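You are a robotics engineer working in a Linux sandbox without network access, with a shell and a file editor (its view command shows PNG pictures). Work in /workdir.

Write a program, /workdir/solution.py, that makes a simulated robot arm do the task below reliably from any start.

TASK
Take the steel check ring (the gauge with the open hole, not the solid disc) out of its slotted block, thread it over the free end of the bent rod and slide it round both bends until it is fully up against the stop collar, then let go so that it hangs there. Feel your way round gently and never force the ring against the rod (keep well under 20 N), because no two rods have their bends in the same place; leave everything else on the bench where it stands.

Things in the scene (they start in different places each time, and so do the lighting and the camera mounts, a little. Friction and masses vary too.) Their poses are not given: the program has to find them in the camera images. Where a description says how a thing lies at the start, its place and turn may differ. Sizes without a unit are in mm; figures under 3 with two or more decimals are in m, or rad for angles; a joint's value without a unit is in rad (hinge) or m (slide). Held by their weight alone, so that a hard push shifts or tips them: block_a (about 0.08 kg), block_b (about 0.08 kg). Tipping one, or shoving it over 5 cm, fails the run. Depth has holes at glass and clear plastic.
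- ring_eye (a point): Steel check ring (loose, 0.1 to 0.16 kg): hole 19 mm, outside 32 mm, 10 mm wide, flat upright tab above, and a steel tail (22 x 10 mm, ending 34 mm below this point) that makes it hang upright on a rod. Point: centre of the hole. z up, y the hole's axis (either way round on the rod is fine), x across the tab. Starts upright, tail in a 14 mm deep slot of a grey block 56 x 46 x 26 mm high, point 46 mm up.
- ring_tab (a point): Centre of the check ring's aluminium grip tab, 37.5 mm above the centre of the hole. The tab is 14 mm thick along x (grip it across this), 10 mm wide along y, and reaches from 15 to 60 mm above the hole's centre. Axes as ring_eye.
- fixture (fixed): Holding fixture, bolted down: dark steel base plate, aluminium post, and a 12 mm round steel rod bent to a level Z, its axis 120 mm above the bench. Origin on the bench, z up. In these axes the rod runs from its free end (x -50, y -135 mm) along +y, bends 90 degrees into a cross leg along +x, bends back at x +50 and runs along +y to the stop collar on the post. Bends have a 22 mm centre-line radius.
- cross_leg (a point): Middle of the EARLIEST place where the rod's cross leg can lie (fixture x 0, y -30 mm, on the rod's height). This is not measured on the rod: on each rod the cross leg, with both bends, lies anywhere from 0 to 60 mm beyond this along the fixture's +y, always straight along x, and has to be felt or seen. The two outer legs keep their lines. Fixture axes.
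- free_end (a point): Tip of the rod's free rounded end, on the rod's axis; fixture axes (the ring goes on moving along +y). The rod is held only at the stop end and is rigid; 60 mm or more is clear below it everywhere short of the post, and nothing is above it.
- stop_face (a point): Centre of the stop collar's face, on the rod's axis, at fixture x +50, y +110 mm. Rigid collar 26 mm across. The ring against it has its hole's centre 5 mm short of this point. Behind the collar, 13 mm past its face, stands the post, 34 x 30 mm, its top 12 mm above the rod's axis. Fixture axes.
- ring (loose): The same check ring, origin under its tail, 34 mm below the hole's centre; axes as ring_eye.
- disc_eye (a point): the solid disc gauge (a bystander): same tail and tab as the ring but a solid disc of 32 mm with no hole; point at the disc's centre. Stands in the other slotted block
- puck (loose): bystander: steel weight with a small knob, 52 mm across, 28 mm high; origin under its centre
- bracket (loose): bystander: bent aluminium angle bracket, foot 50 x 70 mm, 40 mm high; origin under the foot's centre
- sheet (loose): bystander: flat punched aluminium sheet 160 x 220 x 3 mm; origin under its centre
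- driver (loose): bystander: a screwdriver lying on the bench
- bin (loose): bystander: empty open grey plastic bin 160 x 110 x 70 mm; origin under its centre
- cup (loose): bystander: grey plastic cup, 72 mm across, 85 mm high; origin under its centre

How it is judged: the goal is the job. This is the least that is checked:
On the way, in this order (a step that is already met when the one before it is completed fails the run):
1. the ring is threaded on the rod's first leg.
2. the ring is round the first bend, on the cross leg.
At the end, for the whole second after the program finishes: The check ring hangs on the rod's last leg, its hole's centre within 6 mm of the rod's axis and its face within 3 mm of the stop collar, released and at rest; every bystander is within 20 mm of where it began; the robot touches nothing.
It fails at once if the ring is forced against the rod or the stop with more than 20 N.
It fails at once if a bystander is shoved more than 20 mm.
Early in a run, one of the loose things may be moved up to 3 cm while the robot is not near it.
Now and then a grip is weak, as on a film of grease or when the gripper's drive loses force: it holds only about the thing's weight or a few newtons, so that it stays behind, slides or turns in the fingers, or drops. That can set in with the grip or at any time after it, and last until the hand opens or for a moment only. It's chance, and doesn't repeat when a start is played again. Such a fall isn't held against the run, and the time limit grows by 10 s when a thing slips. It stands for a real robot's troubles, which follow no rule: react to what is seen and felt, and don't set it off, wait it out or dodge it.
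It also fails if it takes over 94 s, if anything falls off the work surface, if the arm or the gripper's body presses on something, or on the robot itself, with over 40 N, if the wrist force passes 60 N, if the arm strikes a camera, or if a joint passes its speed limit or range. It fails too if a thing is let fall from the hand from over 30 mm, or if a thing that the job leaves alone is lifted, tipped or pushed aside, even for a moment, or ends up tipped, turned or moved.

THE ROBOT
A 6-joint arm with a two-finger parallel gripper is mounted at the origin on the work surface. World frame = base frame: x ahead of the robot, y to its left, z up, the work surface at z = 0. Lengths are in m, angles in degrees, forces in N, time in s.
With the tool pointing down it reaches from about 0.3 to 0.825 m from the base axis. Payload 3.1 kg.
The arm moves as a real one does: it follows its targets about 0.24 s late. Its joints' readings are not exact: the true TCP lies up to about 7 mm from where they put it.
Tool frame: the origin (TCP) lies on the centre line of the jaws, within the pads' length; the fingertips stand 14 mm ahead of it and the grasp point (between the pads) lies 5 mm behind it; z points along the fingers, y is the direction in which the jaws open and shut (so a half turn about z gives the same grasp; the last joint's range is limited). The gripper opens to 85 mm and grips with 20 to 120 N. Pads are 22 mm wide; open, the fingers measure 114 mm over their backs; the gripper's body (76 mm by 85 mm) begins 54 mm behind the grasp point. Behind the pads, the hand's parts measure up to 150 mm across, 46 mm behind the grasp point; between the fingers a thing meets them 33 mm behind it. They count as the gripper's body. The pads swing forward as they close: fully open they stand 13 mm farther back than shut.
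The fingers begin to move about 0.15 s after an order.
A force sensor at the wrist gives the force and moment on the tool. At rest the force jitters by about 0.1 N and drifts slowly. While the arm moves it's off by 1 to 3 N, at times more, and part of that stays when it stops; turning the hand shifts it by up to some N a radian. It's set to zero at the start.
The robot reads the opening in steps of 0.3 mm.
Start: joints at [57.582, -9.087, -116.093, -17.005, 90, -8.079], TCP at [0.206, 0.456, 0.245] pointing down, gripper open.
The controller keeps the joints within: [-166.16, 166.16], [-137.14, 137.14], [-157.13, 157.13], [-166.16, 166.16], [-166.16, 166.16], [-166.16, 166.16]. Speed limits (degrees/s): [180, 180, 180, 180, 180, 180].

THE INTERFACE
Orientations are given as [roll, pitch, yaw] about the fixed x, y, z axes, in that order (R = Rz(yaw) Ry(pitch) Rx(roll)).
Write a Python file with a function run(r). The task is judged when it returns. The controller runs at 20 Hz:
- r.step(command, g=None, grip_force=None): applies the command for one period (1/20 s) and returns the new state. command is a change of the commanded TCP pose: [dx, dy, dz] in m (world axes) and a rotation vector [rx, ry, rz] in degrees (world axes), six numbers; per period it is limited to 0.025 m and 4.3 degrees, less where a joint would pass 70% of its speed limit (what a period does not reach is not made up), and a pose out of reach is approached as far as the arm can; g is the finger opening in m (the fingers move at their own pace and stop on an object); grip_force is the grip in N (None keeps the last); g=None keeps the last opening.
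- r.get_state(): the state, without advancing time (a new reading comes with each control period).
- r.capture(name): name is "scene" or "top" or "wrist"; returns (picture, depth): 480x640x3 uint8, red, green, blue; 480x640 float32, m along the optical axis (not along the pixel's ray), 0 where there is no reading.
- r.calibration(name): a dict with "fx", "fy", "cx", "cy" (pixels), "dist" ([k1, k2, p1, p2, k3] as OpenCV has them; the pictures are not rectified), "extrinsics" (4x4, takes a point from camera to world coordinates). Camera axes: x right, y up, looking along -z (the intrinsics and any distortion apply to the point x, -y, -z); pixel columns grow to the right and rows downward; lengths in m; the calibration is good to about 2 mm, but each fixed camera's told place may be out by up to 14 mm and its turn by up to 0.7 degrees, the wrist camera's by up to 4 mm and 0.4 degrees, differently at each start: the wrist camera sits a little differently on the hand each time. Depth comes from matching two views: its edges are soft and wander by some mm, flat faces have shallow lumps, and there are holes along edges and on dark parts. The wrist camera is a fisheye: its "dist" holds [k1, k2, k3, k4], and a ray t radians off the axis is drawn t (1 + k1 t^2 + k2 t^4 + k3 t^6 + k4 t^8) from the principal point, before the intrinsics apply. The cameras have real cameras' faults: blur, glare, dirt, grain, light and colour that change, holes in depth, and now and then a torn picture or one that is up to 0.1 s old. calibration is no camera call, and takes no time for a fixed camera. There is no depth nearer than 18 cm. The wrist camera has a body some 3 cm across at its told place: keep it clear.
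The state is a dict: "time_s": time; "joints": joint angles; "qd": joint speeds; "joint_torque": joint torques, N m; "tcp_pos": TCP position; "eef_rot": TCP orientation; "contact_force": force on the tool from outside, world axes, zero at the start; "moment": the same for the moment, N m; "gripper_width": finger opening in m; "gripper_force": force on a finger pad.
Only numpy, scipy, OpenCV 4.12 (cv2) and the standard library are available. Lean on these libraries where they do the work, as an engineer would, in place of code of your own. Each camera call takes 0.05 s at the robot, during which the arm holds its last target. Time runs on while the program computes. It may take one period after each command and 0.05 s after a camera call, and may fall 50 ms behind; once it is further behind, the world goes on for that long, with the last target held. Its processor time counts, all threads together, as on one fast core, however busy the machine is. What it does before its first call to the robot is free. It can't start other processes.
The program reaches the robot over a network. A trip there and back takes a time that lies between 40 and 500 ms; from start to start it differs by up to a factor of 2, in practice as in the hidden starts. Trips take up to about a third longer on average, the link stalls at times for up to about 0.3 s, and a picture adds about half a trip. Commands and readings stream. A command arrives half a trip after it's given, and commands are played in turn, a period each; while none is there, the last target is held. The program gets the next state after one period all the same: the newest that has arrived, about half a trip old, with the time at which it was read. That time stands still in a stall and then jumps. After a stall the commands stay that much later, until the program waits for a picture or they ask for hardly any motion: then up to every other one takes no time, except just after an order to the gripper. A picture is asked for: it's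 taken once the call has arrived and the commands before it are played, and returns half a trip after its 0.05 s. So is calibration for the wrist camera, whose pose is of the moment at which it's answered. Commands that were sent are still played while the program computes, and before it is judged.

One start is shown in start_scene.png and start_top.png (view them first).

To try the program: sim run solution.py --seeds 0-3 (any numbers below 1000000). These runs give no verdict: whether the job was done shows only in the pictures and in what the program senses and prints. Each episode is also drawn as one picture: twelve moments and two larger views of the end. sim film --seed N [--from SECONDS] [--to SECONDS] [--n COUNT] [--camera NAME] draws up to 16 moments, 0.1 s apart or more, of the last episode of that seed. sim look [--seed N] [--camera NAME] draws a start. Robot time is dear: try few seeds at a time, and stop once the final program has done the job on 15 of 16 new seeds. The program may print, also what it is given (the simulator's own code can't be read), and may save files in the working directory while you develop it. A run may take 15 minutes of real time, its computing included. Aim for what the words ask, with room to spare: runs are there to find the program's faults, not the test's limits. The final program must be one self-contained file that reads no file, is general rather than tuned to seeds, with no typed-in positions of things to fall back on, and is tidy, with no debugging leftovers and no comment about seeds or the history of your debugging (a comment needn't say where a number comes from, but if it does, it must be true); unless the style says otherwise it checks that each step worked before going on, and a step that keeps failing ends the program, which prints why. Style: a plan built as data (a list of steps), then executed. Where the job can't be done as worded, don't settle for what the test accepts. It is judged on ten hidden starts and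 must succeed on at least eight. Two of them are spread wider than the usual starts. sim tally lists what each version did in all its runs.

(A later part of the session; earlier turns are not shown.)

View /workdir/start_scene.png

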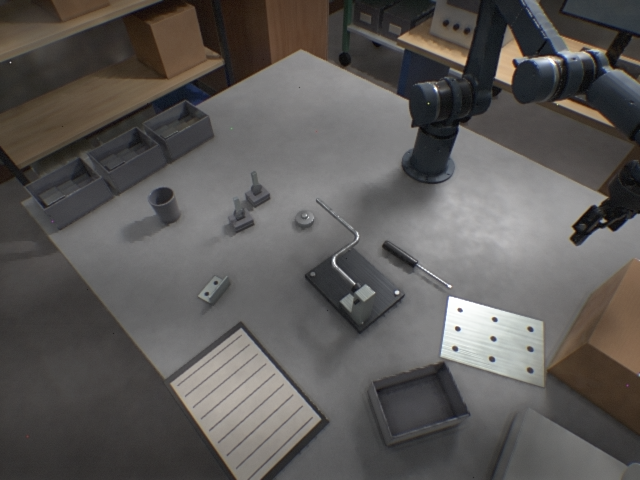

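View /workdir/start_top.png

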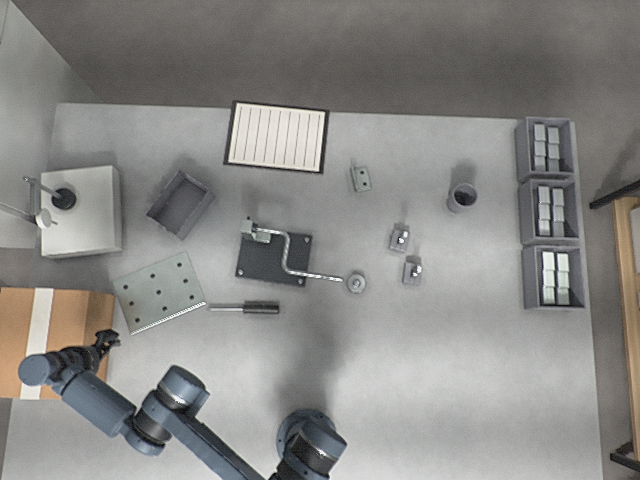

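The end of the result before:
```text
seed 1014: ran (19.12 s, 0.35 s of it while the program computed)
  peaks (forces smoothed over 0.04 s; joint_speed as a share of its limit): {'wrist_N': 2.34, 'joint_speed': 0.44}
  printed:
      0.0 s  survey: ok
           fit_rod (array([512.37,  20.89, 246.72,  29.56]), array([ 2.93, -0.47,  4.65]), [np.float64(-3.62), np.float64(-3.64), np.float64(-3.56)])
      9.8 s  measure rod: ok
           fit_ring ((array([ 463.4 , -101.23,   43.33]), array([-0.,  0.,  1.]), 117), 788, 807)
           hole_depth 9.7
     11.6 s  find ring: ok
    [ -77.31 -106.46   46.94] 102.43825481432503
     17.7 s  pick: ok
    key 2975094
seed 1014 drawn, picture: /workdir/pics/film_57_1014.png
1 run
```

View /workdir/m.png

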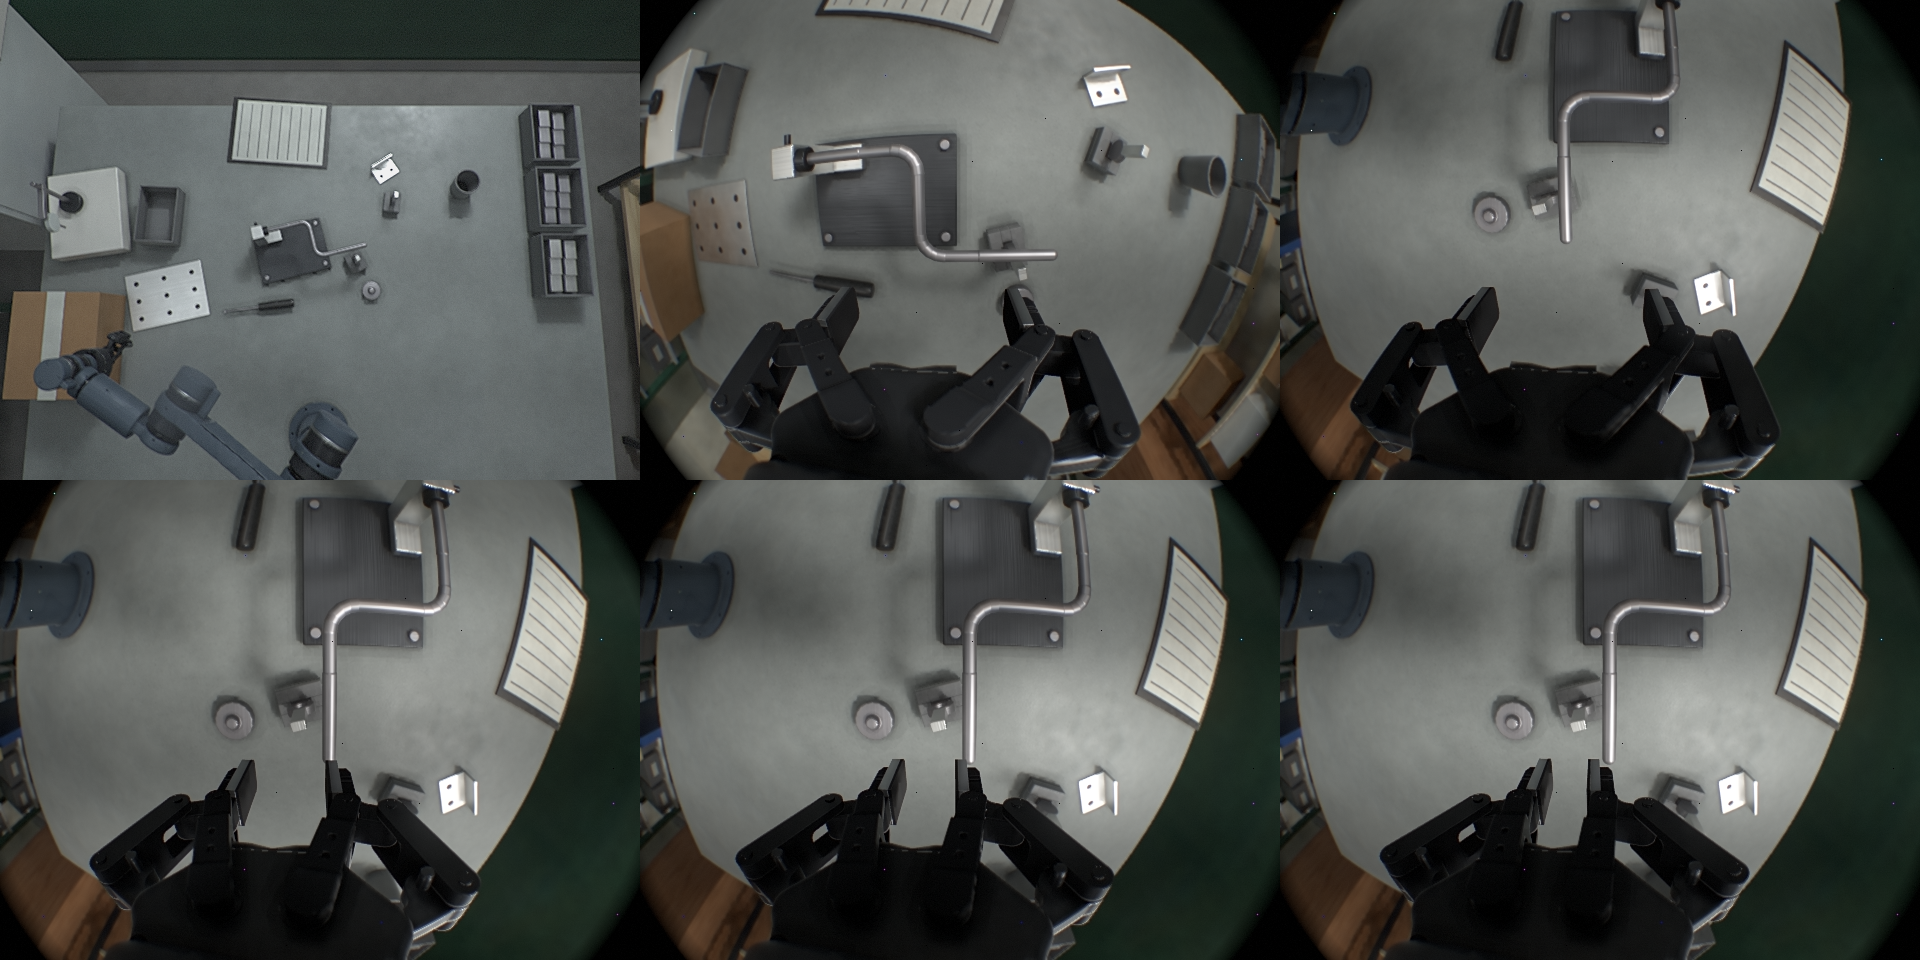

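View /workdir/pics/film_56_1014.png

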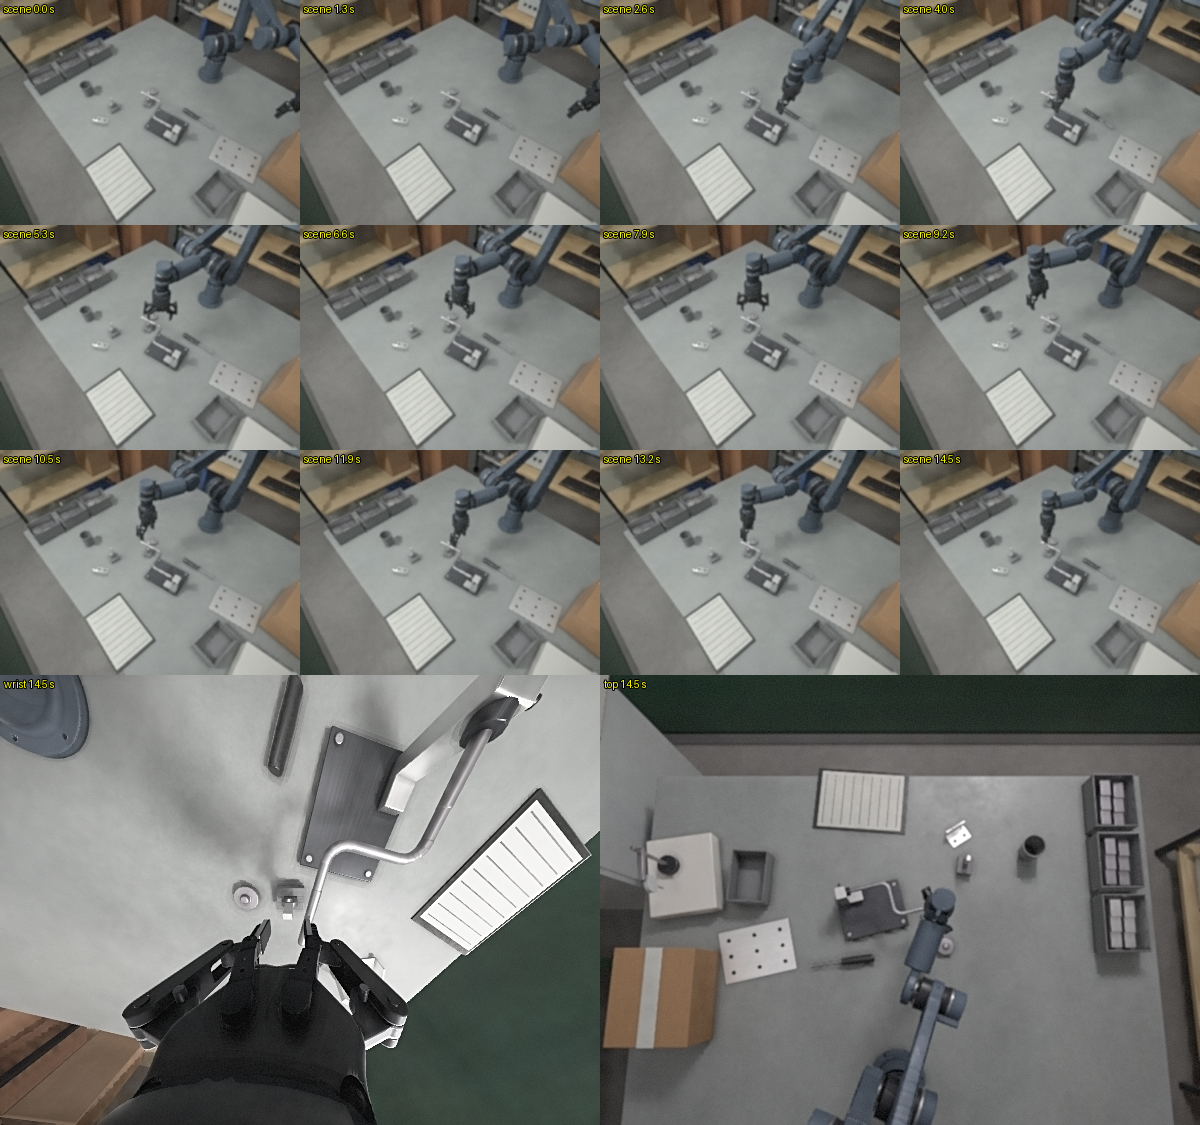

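```bash
cd /workdir; cat > f_sv.py <<'E'

def run(r):
    P=fixed_cloud(r,'top');rod=rough_rod(P);G=rough_gauges(P)
    if rod is None: print('G norod');return
    line=rod.at(np.linspace(0,rod.length,200))[0][:,:2]
    print('G',len(G),round(min([norm(line-g).min() for g in G]+[9])*1e3),[(rod.local(np.r_[g,0])[:2]*1e3).round().tolist() for g in G],round(np.degrees(rod.yaw)))
E
cat solution.py f_sv.py > dev.py; sim run dev.py --seeds 2000-2069 | grep '^seed.*:\|G ' | paste - - | sed 's/: ran.*G /  /' | sort -k4 -n | awk 'NR<=14 || $3!=2'
```

```text
seed 2058  2 65 [[-172.0, -250.0], [-28.0, -196.0]] 11
seed 2018  2 71 [[-97.0, -189.0], [117.0, -326.0]] 13
seed 2000  2 76 [[-18.0, -204.0], [57.0, -328.0]] -2
seed 2013  2 82 [[32.0, -104.0], [140.0, -265.0]] 12
seed 2001  1 99 [[-11.0, -226.0]] 14
seed 2042  2 102 [[-39.0, -236.0], [75.0, -247.0]] 4
seed 2026  2 109 [[-20.0, -331.0], [-8.0, -235.0]] -5
seed 2015  2 113 [[-189.0, -220.0], [57.0, -171.0]] 14
seed 2022  2 122 [[-37.0, -256.0], [111.0, -285.0]] -15
seed 2020  2 125 [[-83.0, -366.0], [55.0, -202.0]] 6
seed 2047  2 125 [[47.0, -213.0], [180.0, -332.0]] -15
seed 2034  2 128 [[-59.0, -263.0], [49.0, -262.0]] -1
seed 2007  2 131 [[6.0, -253.0], [52.0, -331.0]] 3
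seed 2043  2 133 [[-122.0, -385.0], [-111.0, -253.0]] 2
```

```bash
cd /workdir; cp solution.py v18.py; python3 - <<'E'
s=open('solution.py').read()
def rep(a,b):
    global s
    assert s.count(a)==1,(s.count(a),a); s=s.replace(a,b)
def span(a,b,new):
    global s
    i=s.index(a);j=s.index(b,i);s=s[:i]+new+s[j:]
rep('''    [[-0.014, -0.034, -0.040], [0.014, 0.034, 0.016]],      # fingers
''','''    [[-0.014, -0.032, -0.024], [0.014, 0.032, 0.016]],      # fingers
    [[-0.017, -0.050, -0.040], [0.017, 0.050, -0.022]],     # knuckles
''')
rep("ROD_Z, LEG_X, BEND_R = 0.120, 0.050, 0.022","ROD_Z, ROD_R, LEG_X, BEND_R = 0.120, 0.006, 0.050, 0.022")
rep('''    def local(self, points):
''','''    def surface(self, margin):
        """Points all round the rod, a margin outside it."""
        line, yaw = self.at(np.arange(-margin, self.length, 0.001))
        left = np.c_[-np.sin(yaw), np.cos(yaw), np.zeros_like(yaw)]
        return np.vstack([line + (ROD_R + margin) * (np.cos(a) * left + up(np.sin(a)))
                          for a in np.arange(12) * np.pi / 6])

    def local(self, points):
''')
rep("np.arange(0, 0.13, 0.02)","np.arange(0, 0.13, 0.015)")
span("    def take(self, centre, yaw):","    def pick(self):",'''    def take(self, grasp, opening, thickness=TAB_THICK):
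        """Come down over the upright tab from above it and close on it."""
        robot = self.robot
        robot.grip(opening)
        robot.move(raised(grasp, 0.048))
        robot.settle(0.003)
        robot.tare()
        if not robot.move(grasp, speed=0.06, stop=lambda: robot.force()[2] > 6):
            robot.move(robot.shifted(up(0.04)))
            raise StepFailed("the fingers met something on the way down")
        robot.settle(0.001)
        if norm(robot.force()) < FELT:
            robot.tare()
        robot.grip(0.0)
        robot.zero[2, 0] -= RING_WEIGHT
        self.held = GOOD_GRIP
        if not robot.holds_tab(thickness):
            self.let_go(opening)
            raise StepFailed("the fingers did not close on the tab")

    def let_go(self, opening=AJAR):
        """Open and rise clear of the tab."""
        if self.robot.opening < WIDE:
            self.robot.grip(opening)
            self.robot.move(self.robot.shifted(up(LOOK_ABOVE - GRIP_ABOVE)), speed=0.15)
        self.robot.opening = WIDE

''')
rep('''    def holds_tab(self):
        return abs(self.width() - TAB_THICK) < 0.003''','''    def holds_tab(self, thickness=TAB_THICK):
        return abs(self.width() - thickness) < 0.003''')
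rep('''        below_tab = ring.centre + GRIP_ABOVE * (ring.axes[:, 2] - up(1))
        self.take(below_tab, nearest_half_turn(hole_yaw(ring), robot.target[3]))
''','''        grasp = pose_over(ring.centre + GRIP_ABOVE * ring.axes[:, 2], nearest_half_turn(hole_yaw(ring), robot.target[3]))
        if not hand_is_clear(grasp, self.rod.surface(0.002)):
            raise StepFailed("the rod is in the hand's way", "move ring clear")
        self.take(grasp, NARROW)
''')
rep('''            self.let_go()
            raise StepFailed("the grip does not''','''            self.let_go(NARROW)
            raise StepFailed("the grip does not''')
rep("self.take(point + self.offset - up(PLAY), yaw + self.half_turn)","self.take(hand_pose(point + self.offset + up(GRIP_ABOVE - PLAY), yaw + self.half_turn), AJAR)")
rep('''def joints_for(pose):''','''def raised(pose, height):
    return pose + np.r_[up(height), 0, 0]


def joints_for(pose):''')
rep("joints_for(pose + np.r_[up(height), 0, 0])","joints_for(raised(pose, height))")
span("    # -- a ring that has fallen","    # -- along the rod",'''    # -- a ring that has fallen, or stands too near the rod

    def other_things(self):
        """Points on everything but the ring, as seen before it left its slot."""
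        if self.bench is None:
            things = np.vstack([view.things()[::2] for view in self.bench_views])
            self.bench = things[ring_distance((things - self.ring.centre) @ self.ring.axes) > 0.006]
        return self.bench

    def note_obstacles(self, *clouds):
        things = np.vstack([self.other_things(), *clouds])[::4]
        things = things[ring_distance((things - self.ring.centre) @ self.ring.axes) > 0.005]
        self.obstacles = np.vstack([things[norm(things[:, :2] - self.ring.centre[:2]) < 0.4], self.rod.surface(0.002)])

    def free_stand(self, grasp, tilt):
        """The hand pose, at a tilt, that stands the ring so gripped on a free spot, and the ring there; or None."""
        ring, floor, taken = self.ring, self.rod.origin[2], cKDTree(self.obstacles[:, :2])
        grid = np.mgrid[-0.16:0.17:0.04, -0.16:0.17:0.04].reshape(2, -1).T
        spots = [np.r_[spot, floor] for spot in grasp[:2] + grid[np.argsort(norm(grid))]
                 if 0.36 < norm(spot) < 0.7 and len(taken.query_ball_point(spot, 0.065)) < 4]
        held = hand_axes(grasp).T @ ring.axes
        tail = (ring.centre - TAIL_END * ring.axes[:, 2] - grasp[:3]) @ hand_axes(grasp)
        for spot, spin in product(spots[:8], np.radians([0, 45, -45, 90, -90])):
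            stand = np.array([0, 0, 0, grasp[3] + spin, tilt])
            stand[:3] = spot - hand_axes(stand) @ tail
            way = np.linspace(*(raised(pose, SURVEY_Z - pose[2]) for pose in (grasp, stand)), 9)
            if hand_is_clear(stand, self.obstacles) and all(joints_for(pose) is not None for pose in way):
                return stand, upright(spot + up(TAIL_END), hole_yaw(Ring(spot, hand_axes(stand) @ held)))
        return None

    def touch_down(self, pose):
        """Go to just above the pose and feel for the bench; the TCP's place there, or None."""
        self.robot.travel(raised(pose, 0.006), self.rod.origin[2] + CARRY_Z + GRIP_ABOVE)
        self.robot.settle(0.001)
        self.robot.tare()
        return self.robot.creep(up(-1), 0.013, 0.0035, 1.5)

    def set_down(self, stand, standing):
        robot = self.robot
        stood = robot.width() > HALF_WIDTH and self.touch_down(stand) is not None and robot.width() > HALF_WIDTH
        self.let_go(NARROW)
        if not stood:
            raise StepFailed("the ring did not come to stand on the bench", "find fallen ring")
        self.ring = standing

    def move_ring_clear(self):
        """Grip the tab across its other faces, where the hand is slim, and stand the ring on a free spot."""
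        robot, ring = self.robot, self.ring
        self.note_obstacles()
        away = ring.centre - self.rod.at(max(self.rod.nearest(ring.centre)[0], 0))[0]
        away = np.r_[away[:2], 0] / norm(away[:2])
        across = nearest_half_turn(hole_yaw(ring) + np.pi / 2, robot.target[3])
        for margin, slant, yaw in product((0.004, 0.001), (0, 0.3, 0.55), (across, across + np.pi)):
            side = np.sign(away @ heading(yaw))
            grasp = hand_pose(ring.centre + up(GRIP_ABOVE + 0.004) + 0.006 * side * heading(yaw), yaw, -side * slant)
            plan = hand_is_clear(grasp, self.rod.surface(margin)) and self.free_stand(grasp, grasp[4])
            if plan:
                break
        else:
            raise StepFailed("there is no room for the hand between the ring and the rod")
        robot.move(raised(grasp, 0.08))
        self.take(grasp, NARROW, 2 * HALF_WIDTH)
        robot.move(robot.shifted(up(0.022)), speed=0.04)
        robot.move(robot.shifted(0.012 * away + up(0.02)), speed=0.04)
        self.set_down(*plan)

    def find_fallen_ring(self):
        """Look round under the hand for something new on the bench that has the ring's shape."""
        robot = self.robot
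        robot.opening = WIDE
        place, yaw = np.r_[robot.state["tcp_pos"][:2], SURVEY_Z], robot.target[3]
        known, seen = cKDTree(self.other_things()), []
        for ahead, sideways in ((-0.03, 0), (0.0, np.pi / 2), (-0.16, 0), (0.08, 0)):
            robot.travel(pose_over(place + ahead * heading(yaw), yaw - sideways), SURVEY_Z)
            view = robot.look()
            seen.append(view.things())
            new = seen[-1][np.isinf(known.query(seen[-1], distance_upper_bound=0.005)[0])]
            ring = fallen_ring(new[new[:, 2] < view.floor + 0.113], view.eye)
            in_a_slot = ring and ring.axes[2, 2] > 0.95 and ring.centre[2] - view.floor > SLOT_Z - 0.005
            is_disc = in_a_slot and norm(ring.centre - self.ring.centre) > 0.04
            if ring and not is_disc:
                self.ring = ring
                self.note_obstacles(*seen)
                return
        raise StepFailed("the ring is nowhere to be seen")

    def stand_ring_up(self):
        """Grip the lying ring's tab at a slant, so that tilting the hand the other way stands it up."""
        robot, to_eye = self.robot, -self.ring.axes[:, 2]
        if to_eye[2] < -0.95:
            return
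        yaw, swing = np.arctan2(to_eye[1], to_eye[0]), np.arccos(-to_eye[2])
        for slant, sign in product(swing * np.array([0.42, 0.3, 0.15]), (1, -1)):
            corner = FINGER_AHEAD * np.cos(slant) + PAD_HALF * np.sin(slant)
            tcp = self.ring.centre - 0.042 * to_eye + up(corner - HALF_WIDTH)
            grasp = hand_pose(tcp, yaw + (sign < 0) * np.pi, sign * slant)
            plan = hand_is_clear(raised(grasp, 0.003), self.obstacles) and self.free_stand(grasp, sign * (slant - swing))
            if plan:
                break
        else:
            raise StepFailed("there is no room for the hand round the fallen ring")
        robot.opening = NARROW
        touch = self.touch_down(grasp)
        if touch is not None:
            robot.move(robot.shifted(up(touch[2] + 0.002 - robot.target[2])))
            robot.settle(0.001, 0.6)
        robot.grip(0.0, FIRM_GRIP)
        self.set_down(*plan)

''')
rep('''    Step("find fallen ring", Job''','''    Step("move ring clear", Job.move_ring_clear, then="pick"),
    Step("find fallen ring", Job''')
rep("# points on everything but the ring, once it has fallen","# points that the hand must miss when it works near the bench")
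rep('''        grasp = pose_over(ring.centre + GRIP_ABOVE * ring.axes[:, 2], nearest_half_turn(hole_yaw(ring), robot.target[3]))
''','''        yaw = nearest_half_turn(hole_yaw(ring), robot.target[3])
        grasp = pose_over(ring.centre + GRIP_ABOVE * ring.axes[:, 2], yaw)
''')
rep('''            plan = hand_is_clear(raised(grasp, 0.003), self.obstacles) and self.free_stand(grasp, sign * (slant - swing))
''','''            plan = (hand_is_clear(raised(grasp, 0.003), self.obstacles)
                    and self.free_stand(grasp, sign * (slant - swing)))
''')
rep("return np.median(behind[middle]) if middle.sum() > 15 else None","return np.median(behind[middle]) if middle.sum() > 15 and np.median(behind[middle]) > -0.005 else None")
rep('''through the middle of its eye."""''','''through the middle of its eye; None if hidden."""''')
rep('''                depth = hole_depth(view, gauge) if abs(sight @ gauge.axes[:, 1]) > 0.35 else None
                if depth is None:
                    place, yaw = gauge.centre[:2], nearest_half_turn(hole_yaw(gauge), yaw)
''','''                if abs(sight @ gauge.axes[:, 1]) < 0.35:
                    place, yaw = gauge.centre[:2], nearest_half_turn(hole_yaw(gauge), yaw)
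                    continue
                depth = hole_depth(view, gauge)
                if depth is None:
                    yaw -= 0.4
''')
open('solution.py','w').write(s)
E
awk 'length>120{print FILENAME": "FNR}' solution.py
sed -i '/plan_standing/d' f_drop.py; echo "_wrap(Job,'free_stand',lambda a,v:(a[1]*[1e3,1e3,1e3,57.3,57.3],v and v[0]*[1e3,1e3,1e3,57.3,57.3]))" >> devtail.py
cat solution.py devtail.py > dev.py; sim run dev.py --seeds 1014; python3 vl.py 12 45; cat solution.py devtail.py f_drop.py > dev.py; sim run dev.py --seeds 2058 | grep -v 'fit_ring ((array(\[ *-\?[0-9]\.'
```

View /workdir/m.png

```text
seed 1014: ran (77.4 s, 0.49 s of it while the program computed)
  peaks (forces smoothed over 0.04 s; joint_speed as a share of its limit): {'wrist_N': 7.12, 'joint_speed': 0.44}
  printed:
      0.0 s  survey: ok
           fit_rod (array([512.43,  20.96, 246.82,  29.49]), array([ 2.96, -0.32,  4.58]), [np.float64(-3.59), np.float64(-3.6), np.float64(-3.56)])
      9.8 s  measure rod: ok
           fit_ring ((array([ 463.61, -101.04,   43.18]), array([-0.,  0.,  1.]), 117), 807, 829)
           hole_depth 9.7
     11.6 s  find ring: ok
           fit_ring ((array([ 463.32, -100.12,   43.45]), array([ 0., -0.,  1.]), 118), 723, 751)
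     13.2 s  pick: the rod is in the hand's way
           free_stand (array([ 458.01, -102.91,   95.45,   27.74,    0.  ]), array([372.74, -25.75,  82.42,  27.74,   0.  ]))
           creep (array([-146.45,  -11.4 ,   39.44]), array([-0.37,  0.2 ,  2.23]))
     26.7 s  move ring clear: ok
           fit_ring ((array([380.1 , -23.11,  31.63]), array([ 0., -0.,  1.]), 119), 736, 752)
           fit_ring ((array([-0.36, -0.  , 47.44]), array([-0.,  0., -1.]), 180), 528, 568)
     34.0 s  pick: ok
           fit_ring ((array([-0.53,  0.33, 47.61]), array([ 0.01,  0.  , -1.  ]), 180), 685, 773)
     40.8 s  carry: ok
           fit_ring ((array([-0.49,  0.64, 47.94]), array([ 0.,  0., -1.]), 180), 377, 464)
     49.0 s  thread: ok
           fit_ring ((array([-0.  ,  0.36, 47.69]), array([-0.01,  0.  , -1.  ]), 180), 428, 467)
     59.4 s  first bend: ok
           fit_ring ((array([-0.34,  0.43, 47.82]), array([ 0.01,  0.  , -1.  ]), 180), 385, 463)
     70.1 s  second bend: ok
     71.6 s  last stretch: ok
           creep (array([ 49.86, 103.18, 120.  ]), array([ 0.07, -0.43, -0.03]))
     75.0 s  seat: ok
           fit_ring ((array([537.54, 133.92, 113.55]), array([-0.01, -0.  ,  1.  ]), 104), 396, 420)
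    The ring hangs 0.2 mm from the collar, as the camera sees it.
     75.9 s  check result: ok
    key 2975094
seed 1014 drawn, picture: /workdir/pics/film_128_1014.png
1 run
[0.1124877  0.14704522 0.20304522 0.23760274 0.32611504]
seed 2058: ran (25.37 s, 0.6 s of it while the program computed)
  peaks (forces smoothed over 0.04 s; joint_speed as a share of its limit): {'wrist_N': 2.79, 'joint_speed': 0.44}
  printed:
      0.2 s  survey: ok
           fit_rod (array([617.64,  84.3 , 172.16,  36.47]), array([1.97, 0.91, 6.05]), [np.float64(-2.7), np.float64(-2.6), np.float64(-3.18)])
      9.4 s  measure rod: ok
           fit_ring ((array([ 625.8 , -109.51,   42.68]), array([-0., -0.,  1.]), 87), 771, 799)
           hole_depth 10.7
     10.9 s  find ring: ok
           fit_ring ((array([ 626.64, -109.27,   42.97]), array([0.  , 0.01, 1.  ]), 87), 735, 765)
     16.9 s  pick: ok
    drop took 5.383299999999998
     22.3 s  carry: test drop
           fit_ring ((array([630.9 , -98.8 ,  11.93]), array([-0.26, -0.93,  0.24]), 255), 227, 381)
           fit_ring ((array([507.26, -62.14,   2.1 ]), array([0.97, 0.26, 0.  ]), 195), 871, 914)
           fit_ring ((array([ 643.94, -380.01,   52.78]), array([ 0.17, -0.04, -0.99]), -58), 345, 1013)
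     23.6 s  find fallen ring: ok
     23.6 s  stand ring up: there is no room for the hand round the fallen ring
     23.6 s  stand ring up: there is no room for the hand round the fallen ring
     23.6 s  stand ring up: there is no room for the hand round the fallen ring
     23.6 s  stand ring up: there is no room for the hand round the fallen ring
    Giving up: 'stand ring up' failed 4 times.
    key 2870056
seed 2058 drawn, picture: /workdir/pics/film_129_2058.png
1 run
```

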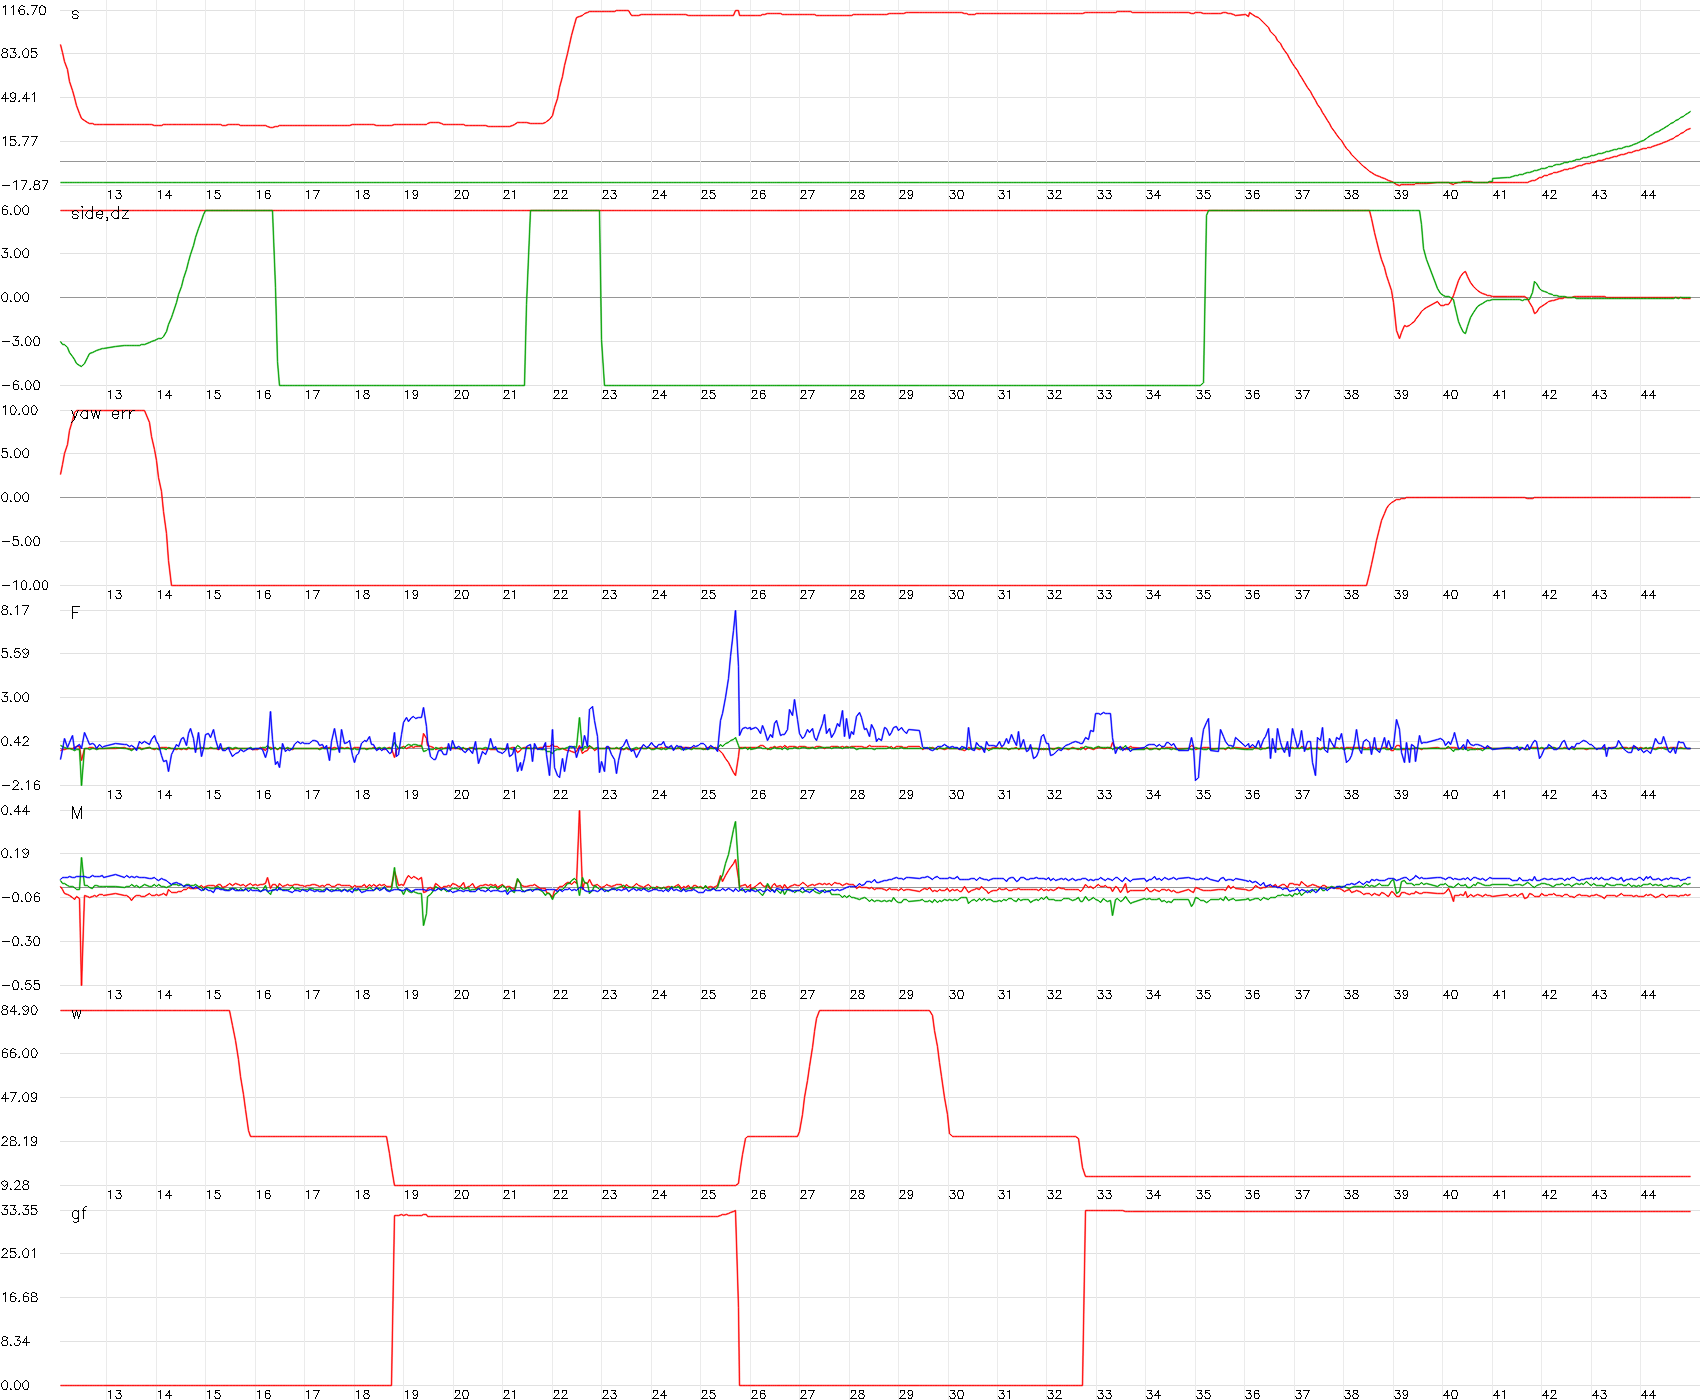

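```bash
cd /workdir; python3 - <<'E'
s=open('solution.py').read()
def rep(a,b):
    global s
    assert s.count(a)==1,(s.count(a),a); s=s.replace(a,b)
rep('''def hand_is_clear(pose, obstacles):
    """Whether the hand can come straight down to the pose."""
''','''def hand_is_clear(pose, obstacles, floor):
    """Whether the hand can come straight down to the pose, with only its fingers reaching the bench."""
    if (HAND_BOXES[1:] * hand_axes(pose)[2]).min(axis=1).sum(axis=1).min() + pose[2] < floor:
        return False
''')
rep("hand_is_clear(grasp, self.rod.surface(0.002))","hand_is_clear(grasp, self.rod.surface(0.002), view.floor)")
rep("hand_is_clear(stand, self.obstacles)","hand_is_clear(stand, self.obstacles, floor)")
rep('''            plan = hand_is_clear(grasp, self.rod.surface(margin)) and self.free_stand(grasp, grasp[4])
''','''            plan = (hand_is_clear(grasp, self.rod.surface(margin), self.rod.origin[2])
                    and self.free_stand(grasp, grasp[4]))
''')
rep("hand_is_clear(raised(grasp, 0.003), self.obstacles)","hand_is_clear(raised(grasp, 0.003), self.obstacles, self.rod.origin[2])")
open('solution.py','w').write(s)
E
awk 'length>120{print FILENAME": "FNR}' solution.py
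cat solution.py devtail.py f_drop.py > dev.py; sim run dev.py --seeds 12,13 | grep -v 'fit_ring\|hole_depth\|fit_rod'
```

```text
seed 12: ran (89.58 s, 0.57 s of it while the program computed)
  peaks (forces smoothed over 0.04 s; joint_speed as a share of its limit): {'wrist_N': 16.64, 'joint_speed': 0.46}
  printed:
      0.0 s  survey: ok
      8.7 s  measure rod: ok
     10.7 s  find ring: ok
     16.8 s  pick: ok
    drop took 5.325000000000003
     22.1 s  carry: test drop
     24.1 s  find fallen ring: ok
           free_stand (array([458.98, -83.5 ,  14.51,  18.31,  27.07]), array([470.82, -79.58,  73.26,  18.31, -63.17]))
           creep (array([ -12.46, -225.36,  -26.52]), array([-1.01,  0.16,  1.54]))
           creep (array([ -62.92, -237.43,   53.79]), array([-0.03,  0.22,  2.  ]))
     39.9 s  stand ring up: ok
     47.3 s  pick: ok
     51.9 s  carry: ok
     60.5 s  thread: ok
     70.9 s  first bend: ok
     81.0 s  second bend: ok
     82.5 s  last stretch: ok
           creep (array([ 49.9 , 106.61, 119.91]), array([ 0.04, -0.35, -0.01]))
     87.1 s  seat: ok
    The ring hangs 1.6 mm from the collar, as the camera sees it.
     88.1 s  check result: ok
    key 2837056
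seed 13: stopped at 94.01 s: out of time (94.01 s, 0.84 s of it while the program computed)
  peaks (forces smoothed over 0.04 s; joint_speed as a share of its limit): {'wrist_N': 9.08, 'joint_speed': 0.45}
  printed:
      0.0 s  survey: ok
      9.2 s  measure rod: ok
     12.5 s  find ring: ok
     19.1 s  pick: ok
    drop took 5.699999999999999
     24.8 s  carry: test drop
     26.8 s  find fallen ring: ok
           free_stand (array([ 446.96, -170.74,   16.59, -115.3 ,   27.02]), array([ 441.64, -182.02,   75.11, -115.3 ,  -63.05]))
           creep (array([ -80.41, -273.8 ,  -28.28]), array([-0.53,  0.63,  1.68]))
           creep (array([ -64.88, -223.94,   52.54]), array([-0.43,  0.02,  1.89]))
     45.1 s  stand ring up: ok
     52.2 s  pick: ok
     60.1 s  carry: ok
     67.1 s  thread: ok
     77.3 s  first bend: ok
     88.9 s  second bend: ok
    key 3025039
     90.6 s  last stretch: ok
           creep (array([ 50.05, 104.87, 120.04]), array([-0.08, -0.35, -0.07]))
seed 12 drawn, picture: /workdir/pics/film_131_12.png
seed 13 drawn, picture: /workdir/pics/film_131_13.png
2 run
```

```bash
cd /workdir; sed -i 's/(5, -HALF_WIDTH - 0.002)/(5, -HALF_WIDTH - 0.004)/; s/\[1\]), 0.007, TOUCH_SPEED, HEAD_ON)/[1]), 0.009, TOUCH_SPEED, HEAD_ON)/' solution.py; grep -n 'HALF_WIDTH - 0.004\|0.009, TOUCH' solution.py
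sim run solution.py --seeds 3000-3007 > out1.txt; grep -v ': ok$\|printed:\|drawn' out1.txt
```

```text
1011:        robot.creep(heading(self.rod.at(self.rod.length)[1]), 0.009, TOUCH_SPEED, HEAD_ON)
1074:    Step("last stretch", Job.slide, (5, -HALF_WIDTH - 0.004)),
seed 3000: ran (59.25 s, 0.18 s of it while the program computed)
  peaks (forces smoothed over 0.04 s; joint_speed as a share of its limit): {'wrist_N': 3.7, 'joint_speed': 0.44}
    The ring hangs 0.6 mm from the collar, as the camera sees it.
seed 3001: ran (64.09 s, 0.34 s of it while the program computed)
  peaks (forces smoothed over 0.04 s; joint_speed as a share of its limit): {'wrist_N': 3.03, 'joint_speed': 0.44}
    The ring hangs -0.1 mm from the collar, as the camera sees it.
seed 3002: ran (63.96 s, 0.23 s of it while the program computed)
  peaks (forces smoothed over 0.04 s; joint_speed as a share of its limit): {'wrist_N': 5.96, 'joint_speed': 0.44}
    The ring hangs -0.2 mm from the collar, as the camera sees it.
seed 3003: ran (60.41 s, 0.28 s of it while the program computed)
  peaks (forces smoothed over 0.04 s; joint_speed as a share of its limit): {'wrist_N': 5.82, 'joint_speed': 0.44}
    The ring hangs 1.1 mm from the collar, as the camera sees it.
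seed 3004: ran (62.26 s, 0.29 s of it while the program computed)
  peaks (forces smoothed over 0.04 s; joint_speed as a share of its limit): {'wrist_N': 4.44, 'joint_speed': 0.44}
    The ring hangs -0.3 mm from the collar, as the camera sees it.
seed 3005: ran (63.18 s, 0.28 s of it while the program computed)
  peaks (forces smoothed over 0.04 s; joint_speed as a share of its limit): {'wrist_N': 5.52, 'joint_speed': 0.43}
    The ring hangs -0.4 mm from the collar, as the camera sees it.
seed 3006: ran (61.15 s, 0.28 s of it while the program computed)
  peaks (forces smoothed over 0.04 s; joint_speed as a share of its limit): {'wrist_N': 5.92, 'joint_speed': 0.46}
    The ring hangs 0.2 mm from the collar, as the camera sees it.
seed 3007: ran (61.98 s, 0.37 s of it while the program computed)
  peaks (forces smoothed over 0.04 s; joint_speed as a share of its limit): {'wrist_N': 5.95, 'joint_speed': 0.44}
    The ring hangs 0.1 mm from the collar, as the camera sees it.
8 run
```

```bash
cd /workdir; sim run solution.py --seeds 3008-3015 > out2.txt; grep -v ': ok$\|printed:\|drawn' out2.txt; python3 - <<'E'
import cv2,glob,numpy as np
ims=[cv2.imread(glob.glob(f'pics/film_*_{s}.png')[0]) for s in range(3000,3016)]
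w=[cv2.resize(i[850:970,245:345],None,fx=2.3,fy=2.3,interpolation=cv2.INTER_CUBIC) for i in ims]
cv2.imwrite('m.png',np.vstack([np.hstack(w[:8]),np.hstack(w[8:])]))
import ast,re
s=open('solution.py').read();t=ast.parse(s)
names={n.name for n in ast.walk(t) if isinstance(n,ast.FunctionDef)}|set(re.findall(r'\b[A-Z][A-Z_]{2,}\b',s))
print('used once:',[n for n in names if len(re.findall(r'\b'+n+r'\b',s))<2])
E
sim tally | tail -3; grep -n -i 'seed\|todo\|debug\|open(' solution.py; sed -n 1,70p solution.py
```

View /workdir/m.png

```text
seed 3008: ran (62.93 s, 0.35 s of it while the program computed)
  peaks (forces smoothed over 0.04 s; joint_speed as a share of its limit): {'wrist_N': 5.92, 'joint_speed': 0.46}
    The ring hangs -0.1 mm from the collar, as the camera sees it.
seed 3009: ran (59.48 s, 0.21 s of it while the program computed)
  peaks (forces smoothed over 0.04 s; joint_speed as a share of its limit): {'wrist_N': 4.53, 'joint_speed': 0.43}
    The ring hangs 0.8 mm from the collar, as the camera sees it.
seed 3010: ran (62.58 s, 0.17 s of it while the program computed)
  peaks (forces smoothed over 0.04 s; joint_speed as a share of its limit): {'wrist_N': 5.95, 'joint_speed': 0.44}
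    The ring hangs 0.1 mm from the collar, as the camera sees it.
seed 3011: ran (62.28 s, 0.17 s of it while the program computed)
  peaks (forces smoothed over 0.04 s; joint_speed as a share of its limit): {'wrist_N': 3.59, 'joint_speed': 0.45}
    The ring hangs 1.2 mm from the collar, as the camera sees it.
seed 3012: ran (57.69 s, 0.26 s of it while the program computed)
  peaks (forces smoothed over 0.04 s; joint_speed as a share of its limit): {'wrist_N': 3.29, 'joint_speed': 0.45}
    The ring hangs -0.4 mm from the collar, as the camera sees it.
seed 3013: ran (61.59 s, 0.28 s of it while the program computed)
  peaks (forces smoothed over 0.04 s; joint_speed as a share of its limit): {'wrist_N': 5.91, 'joint_speed': 0.45}
    The ring hangs 0.0 mm from the collar, as the camera sees it.
seed 3014: ran (64.32 s, 0.31 s of it while the program computed)
  peaks (forces smoothed over 0.04 s; joint_speed as a share of its limit): {'wrist_N': 3.75, 'joint_speed': 0.43}
     18.1 s  pick: the grip does not hold the ring
    The ring hangs 0.1 mm from the collar, as the camera sees it.
seed 3015: ran (60.02 s, 0.21 s of it while the program computed)
  peaks (forces smoothed over 0.04 s; joint_speed as a share of its limit): {'wrist_N': 5.9, 'joint_speed': 0.46}
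    The ring hangs -0.0 mm from the collar, as the camera sees it.
8 run
used once: ['YZY', 'run']
version 22, dev.py: 1 runs, on seeds 2058; peak wrist force 3 N, highest fall 13 mm, largest shift of a thing to be left alone 2 mm
version 23, dev.py: 2 runs, on seeds 12-13; peak wrist force 17 N, highest fall 6 mm, largest shift of a thing to be left alone 1 mm
version 24, solution.py as it stands: 16 runs, on seeds 3000-3015; peak wrist force 6 N, highest fall 2 mm, largest shift of a thing to be left alone 2 mm
"""Thread the check ring along the bent rod and leave it hanging against the stop collar.

The fixed cameras give rough places; the wrist camera's depth gives exact ones, and its own
mounting error is solved from three views of the rod. The ring then follows the measured centre
line, giving way whenever the wrist feels the rod. PLAN, at the end, lists the steps.

Metres, radians, newtons. A hand pose is (x, y, z, yaw, tilt): yaw is the heading of the camera's
side of the hand and tilt turns it about the jaws' axis, which stays level.
"""
from collections import deque, namedtuple
from itertools import product

import cv2
import numpy as np
from scipy import ndimage
from scipy.optimize import least_squares
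from scipy.spatial import cKDTree
from scipy.spatial.transform import Rotation

# The arm
PERIOD = 0.05
START_JOINTS = np.radians([57.582, -9.087, -116.093, -17.005, 90, -8.079])
JOINT_RANGE = np.radians([166.16, 137.14, 157.13, 166.16, 166.16, 166.16]) - np.radians(4)
SHOULDER_Z, UPPER_ARM, FOREARM, SIDE_OFFSET, WRIST_LINK, TOOL_LINK = 0.2342, 0.3381, 0.3563, 0.0703, 0.2077, 0.2185
TOOL_AT_ZERO = np.array([[0.0, -1, 0], [0, 0, -1], [1, 0, 0]])
DOWN = np.diag([1.0, -1, -1])
WIDE, AJAR, NARROW = 0.085, 0.042, 0.030
FINGER_AHEAD, PAD_HALF = 0.014, 0.011
NEAREST_DEPTH = 0.18
SENSOR_TO_HOLE = 0.235  # lever of a sideways force on the held ring about the wrist sensor
HAND_BOXES = np.array([     # lower and upper corners in tool axes, fingers NARROW, with a margin
    [[-0.014, -0.032, -0.024], [0.014, 0.032, 0.016]],      # fingers
    [[-0.017, -0.050, -0.040], [0.017, 0.050, -0.022]],     # knuckles
    [[-0.025, -0.075, -0.110], [0.025, 0.075, -0.035]],     # their linkage
    [[-0.044, -0.050, -0.150], [0.044, 0.050, -0.054]],     # gripper body
    [[0.040, -0.012, -0.155], [0.100, 0.042, -0.105]],      # camera
    [[-0.060, -0.060, -0.290], [0.060, 0.060, -0.150]]])    # wrist

# The fixture, in its own axes
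ROD_Z, ROD_R, LEG_X, BEND_R = 0.120, 0.006, 0.050, 0.022
TIP_Y, CROSS_Y, CROSS_RANGE, STOP_Y = -0.135, -0.030, 0.060, 0.110
POST_Y, POST_BACK_Y, POST_TOP = 0.123, 0.153, 0.132

# The ring, from the centre of its hole
HOLE_R, RIM_R, HALF_WIDTH = 0.0095, 0.016, 0.005
TAB_TOP, TAB_THICK, TAIL_END = 0.060, 0.014, 0.034
SLOT_Z, BLOCK_Z = 0.046, 0.026
PLAY, RING_WEIGHT = 0.0035, 1.3

# How the job is done
GRIP_FORCE, FIRM_GRIP = 30.0, 70.0
GRIP_ABOVE = 0.048      # TCP above the hole: keeps the held ring within the wrist camera's depth range
LOOK_ABOVE = 0.118      # TCP above the hole when looking at the ring
SURVEY_Z = 0.225        # TCP height for looking at the rod
CARRY_Z = 0.172         # hole height at which the tail clears the rod and the other gauge
LEAD_IN = 0.016         # the ring starts this far short of the free end
THREADED = 0.012        # this far along the rod, the ring stays on it if let go
COLLAR_SHADOW = 0.024   # nearer to the collar than this, it hides the held ring from the camera
LEG_SPEED, ENTRY_SPEED, TOUCH_SPEED, PATH_ACCEL = 0.023, 0.010, 0.0015, 0.03
BEND_SPEED = 0.0055     # with the wrist turning much faster, the arm strays some mm from its path
LAST_RETRY_S = 80.0     # after this there is no time to improve a gap that is already small
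FELT = 2.0              # force that counts as touching the rod
HEAD_ON = 0.35          # push from the free end or the collar, light enough to be felt through a weak grip


class StepFailed(Exception):
    """A step's check failed. `resume` names the step to go on from; by default it is tried again."""

    def __init__(self, why, resume=None):
        super().__init__(why)
```

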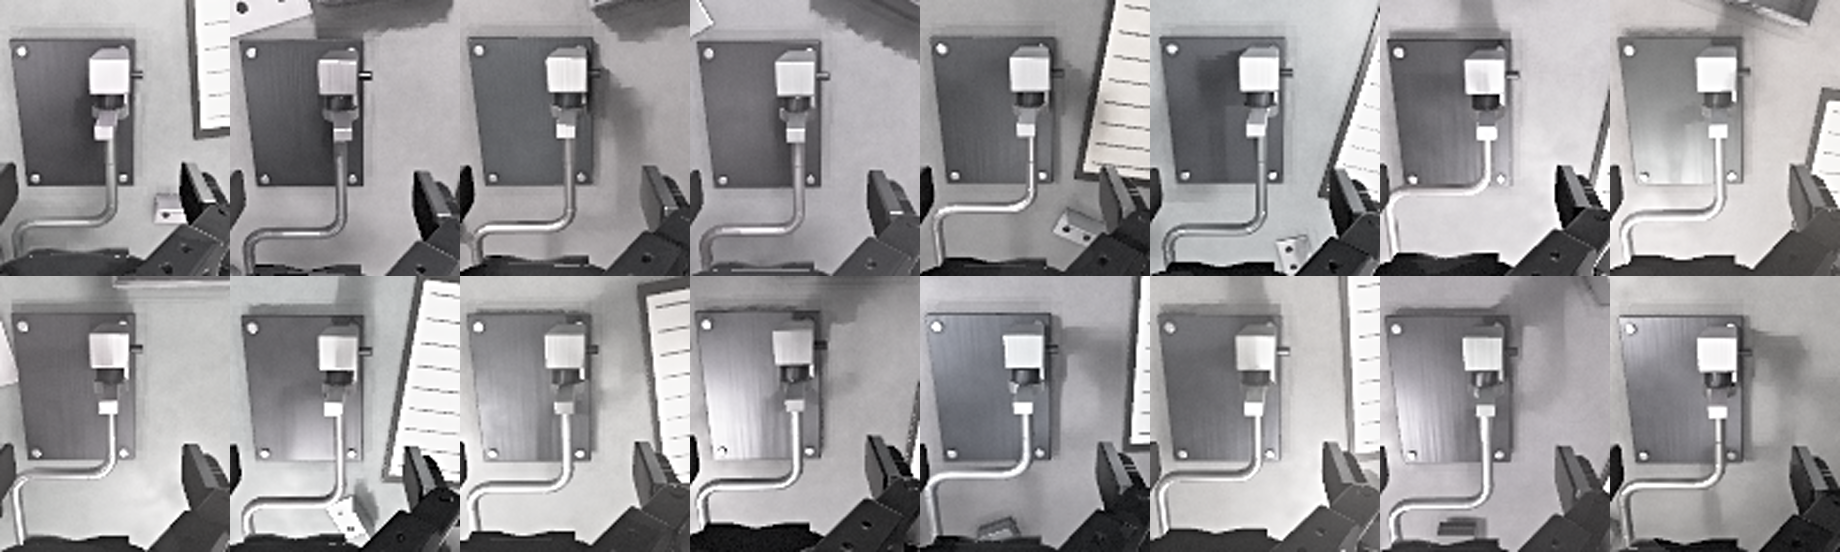

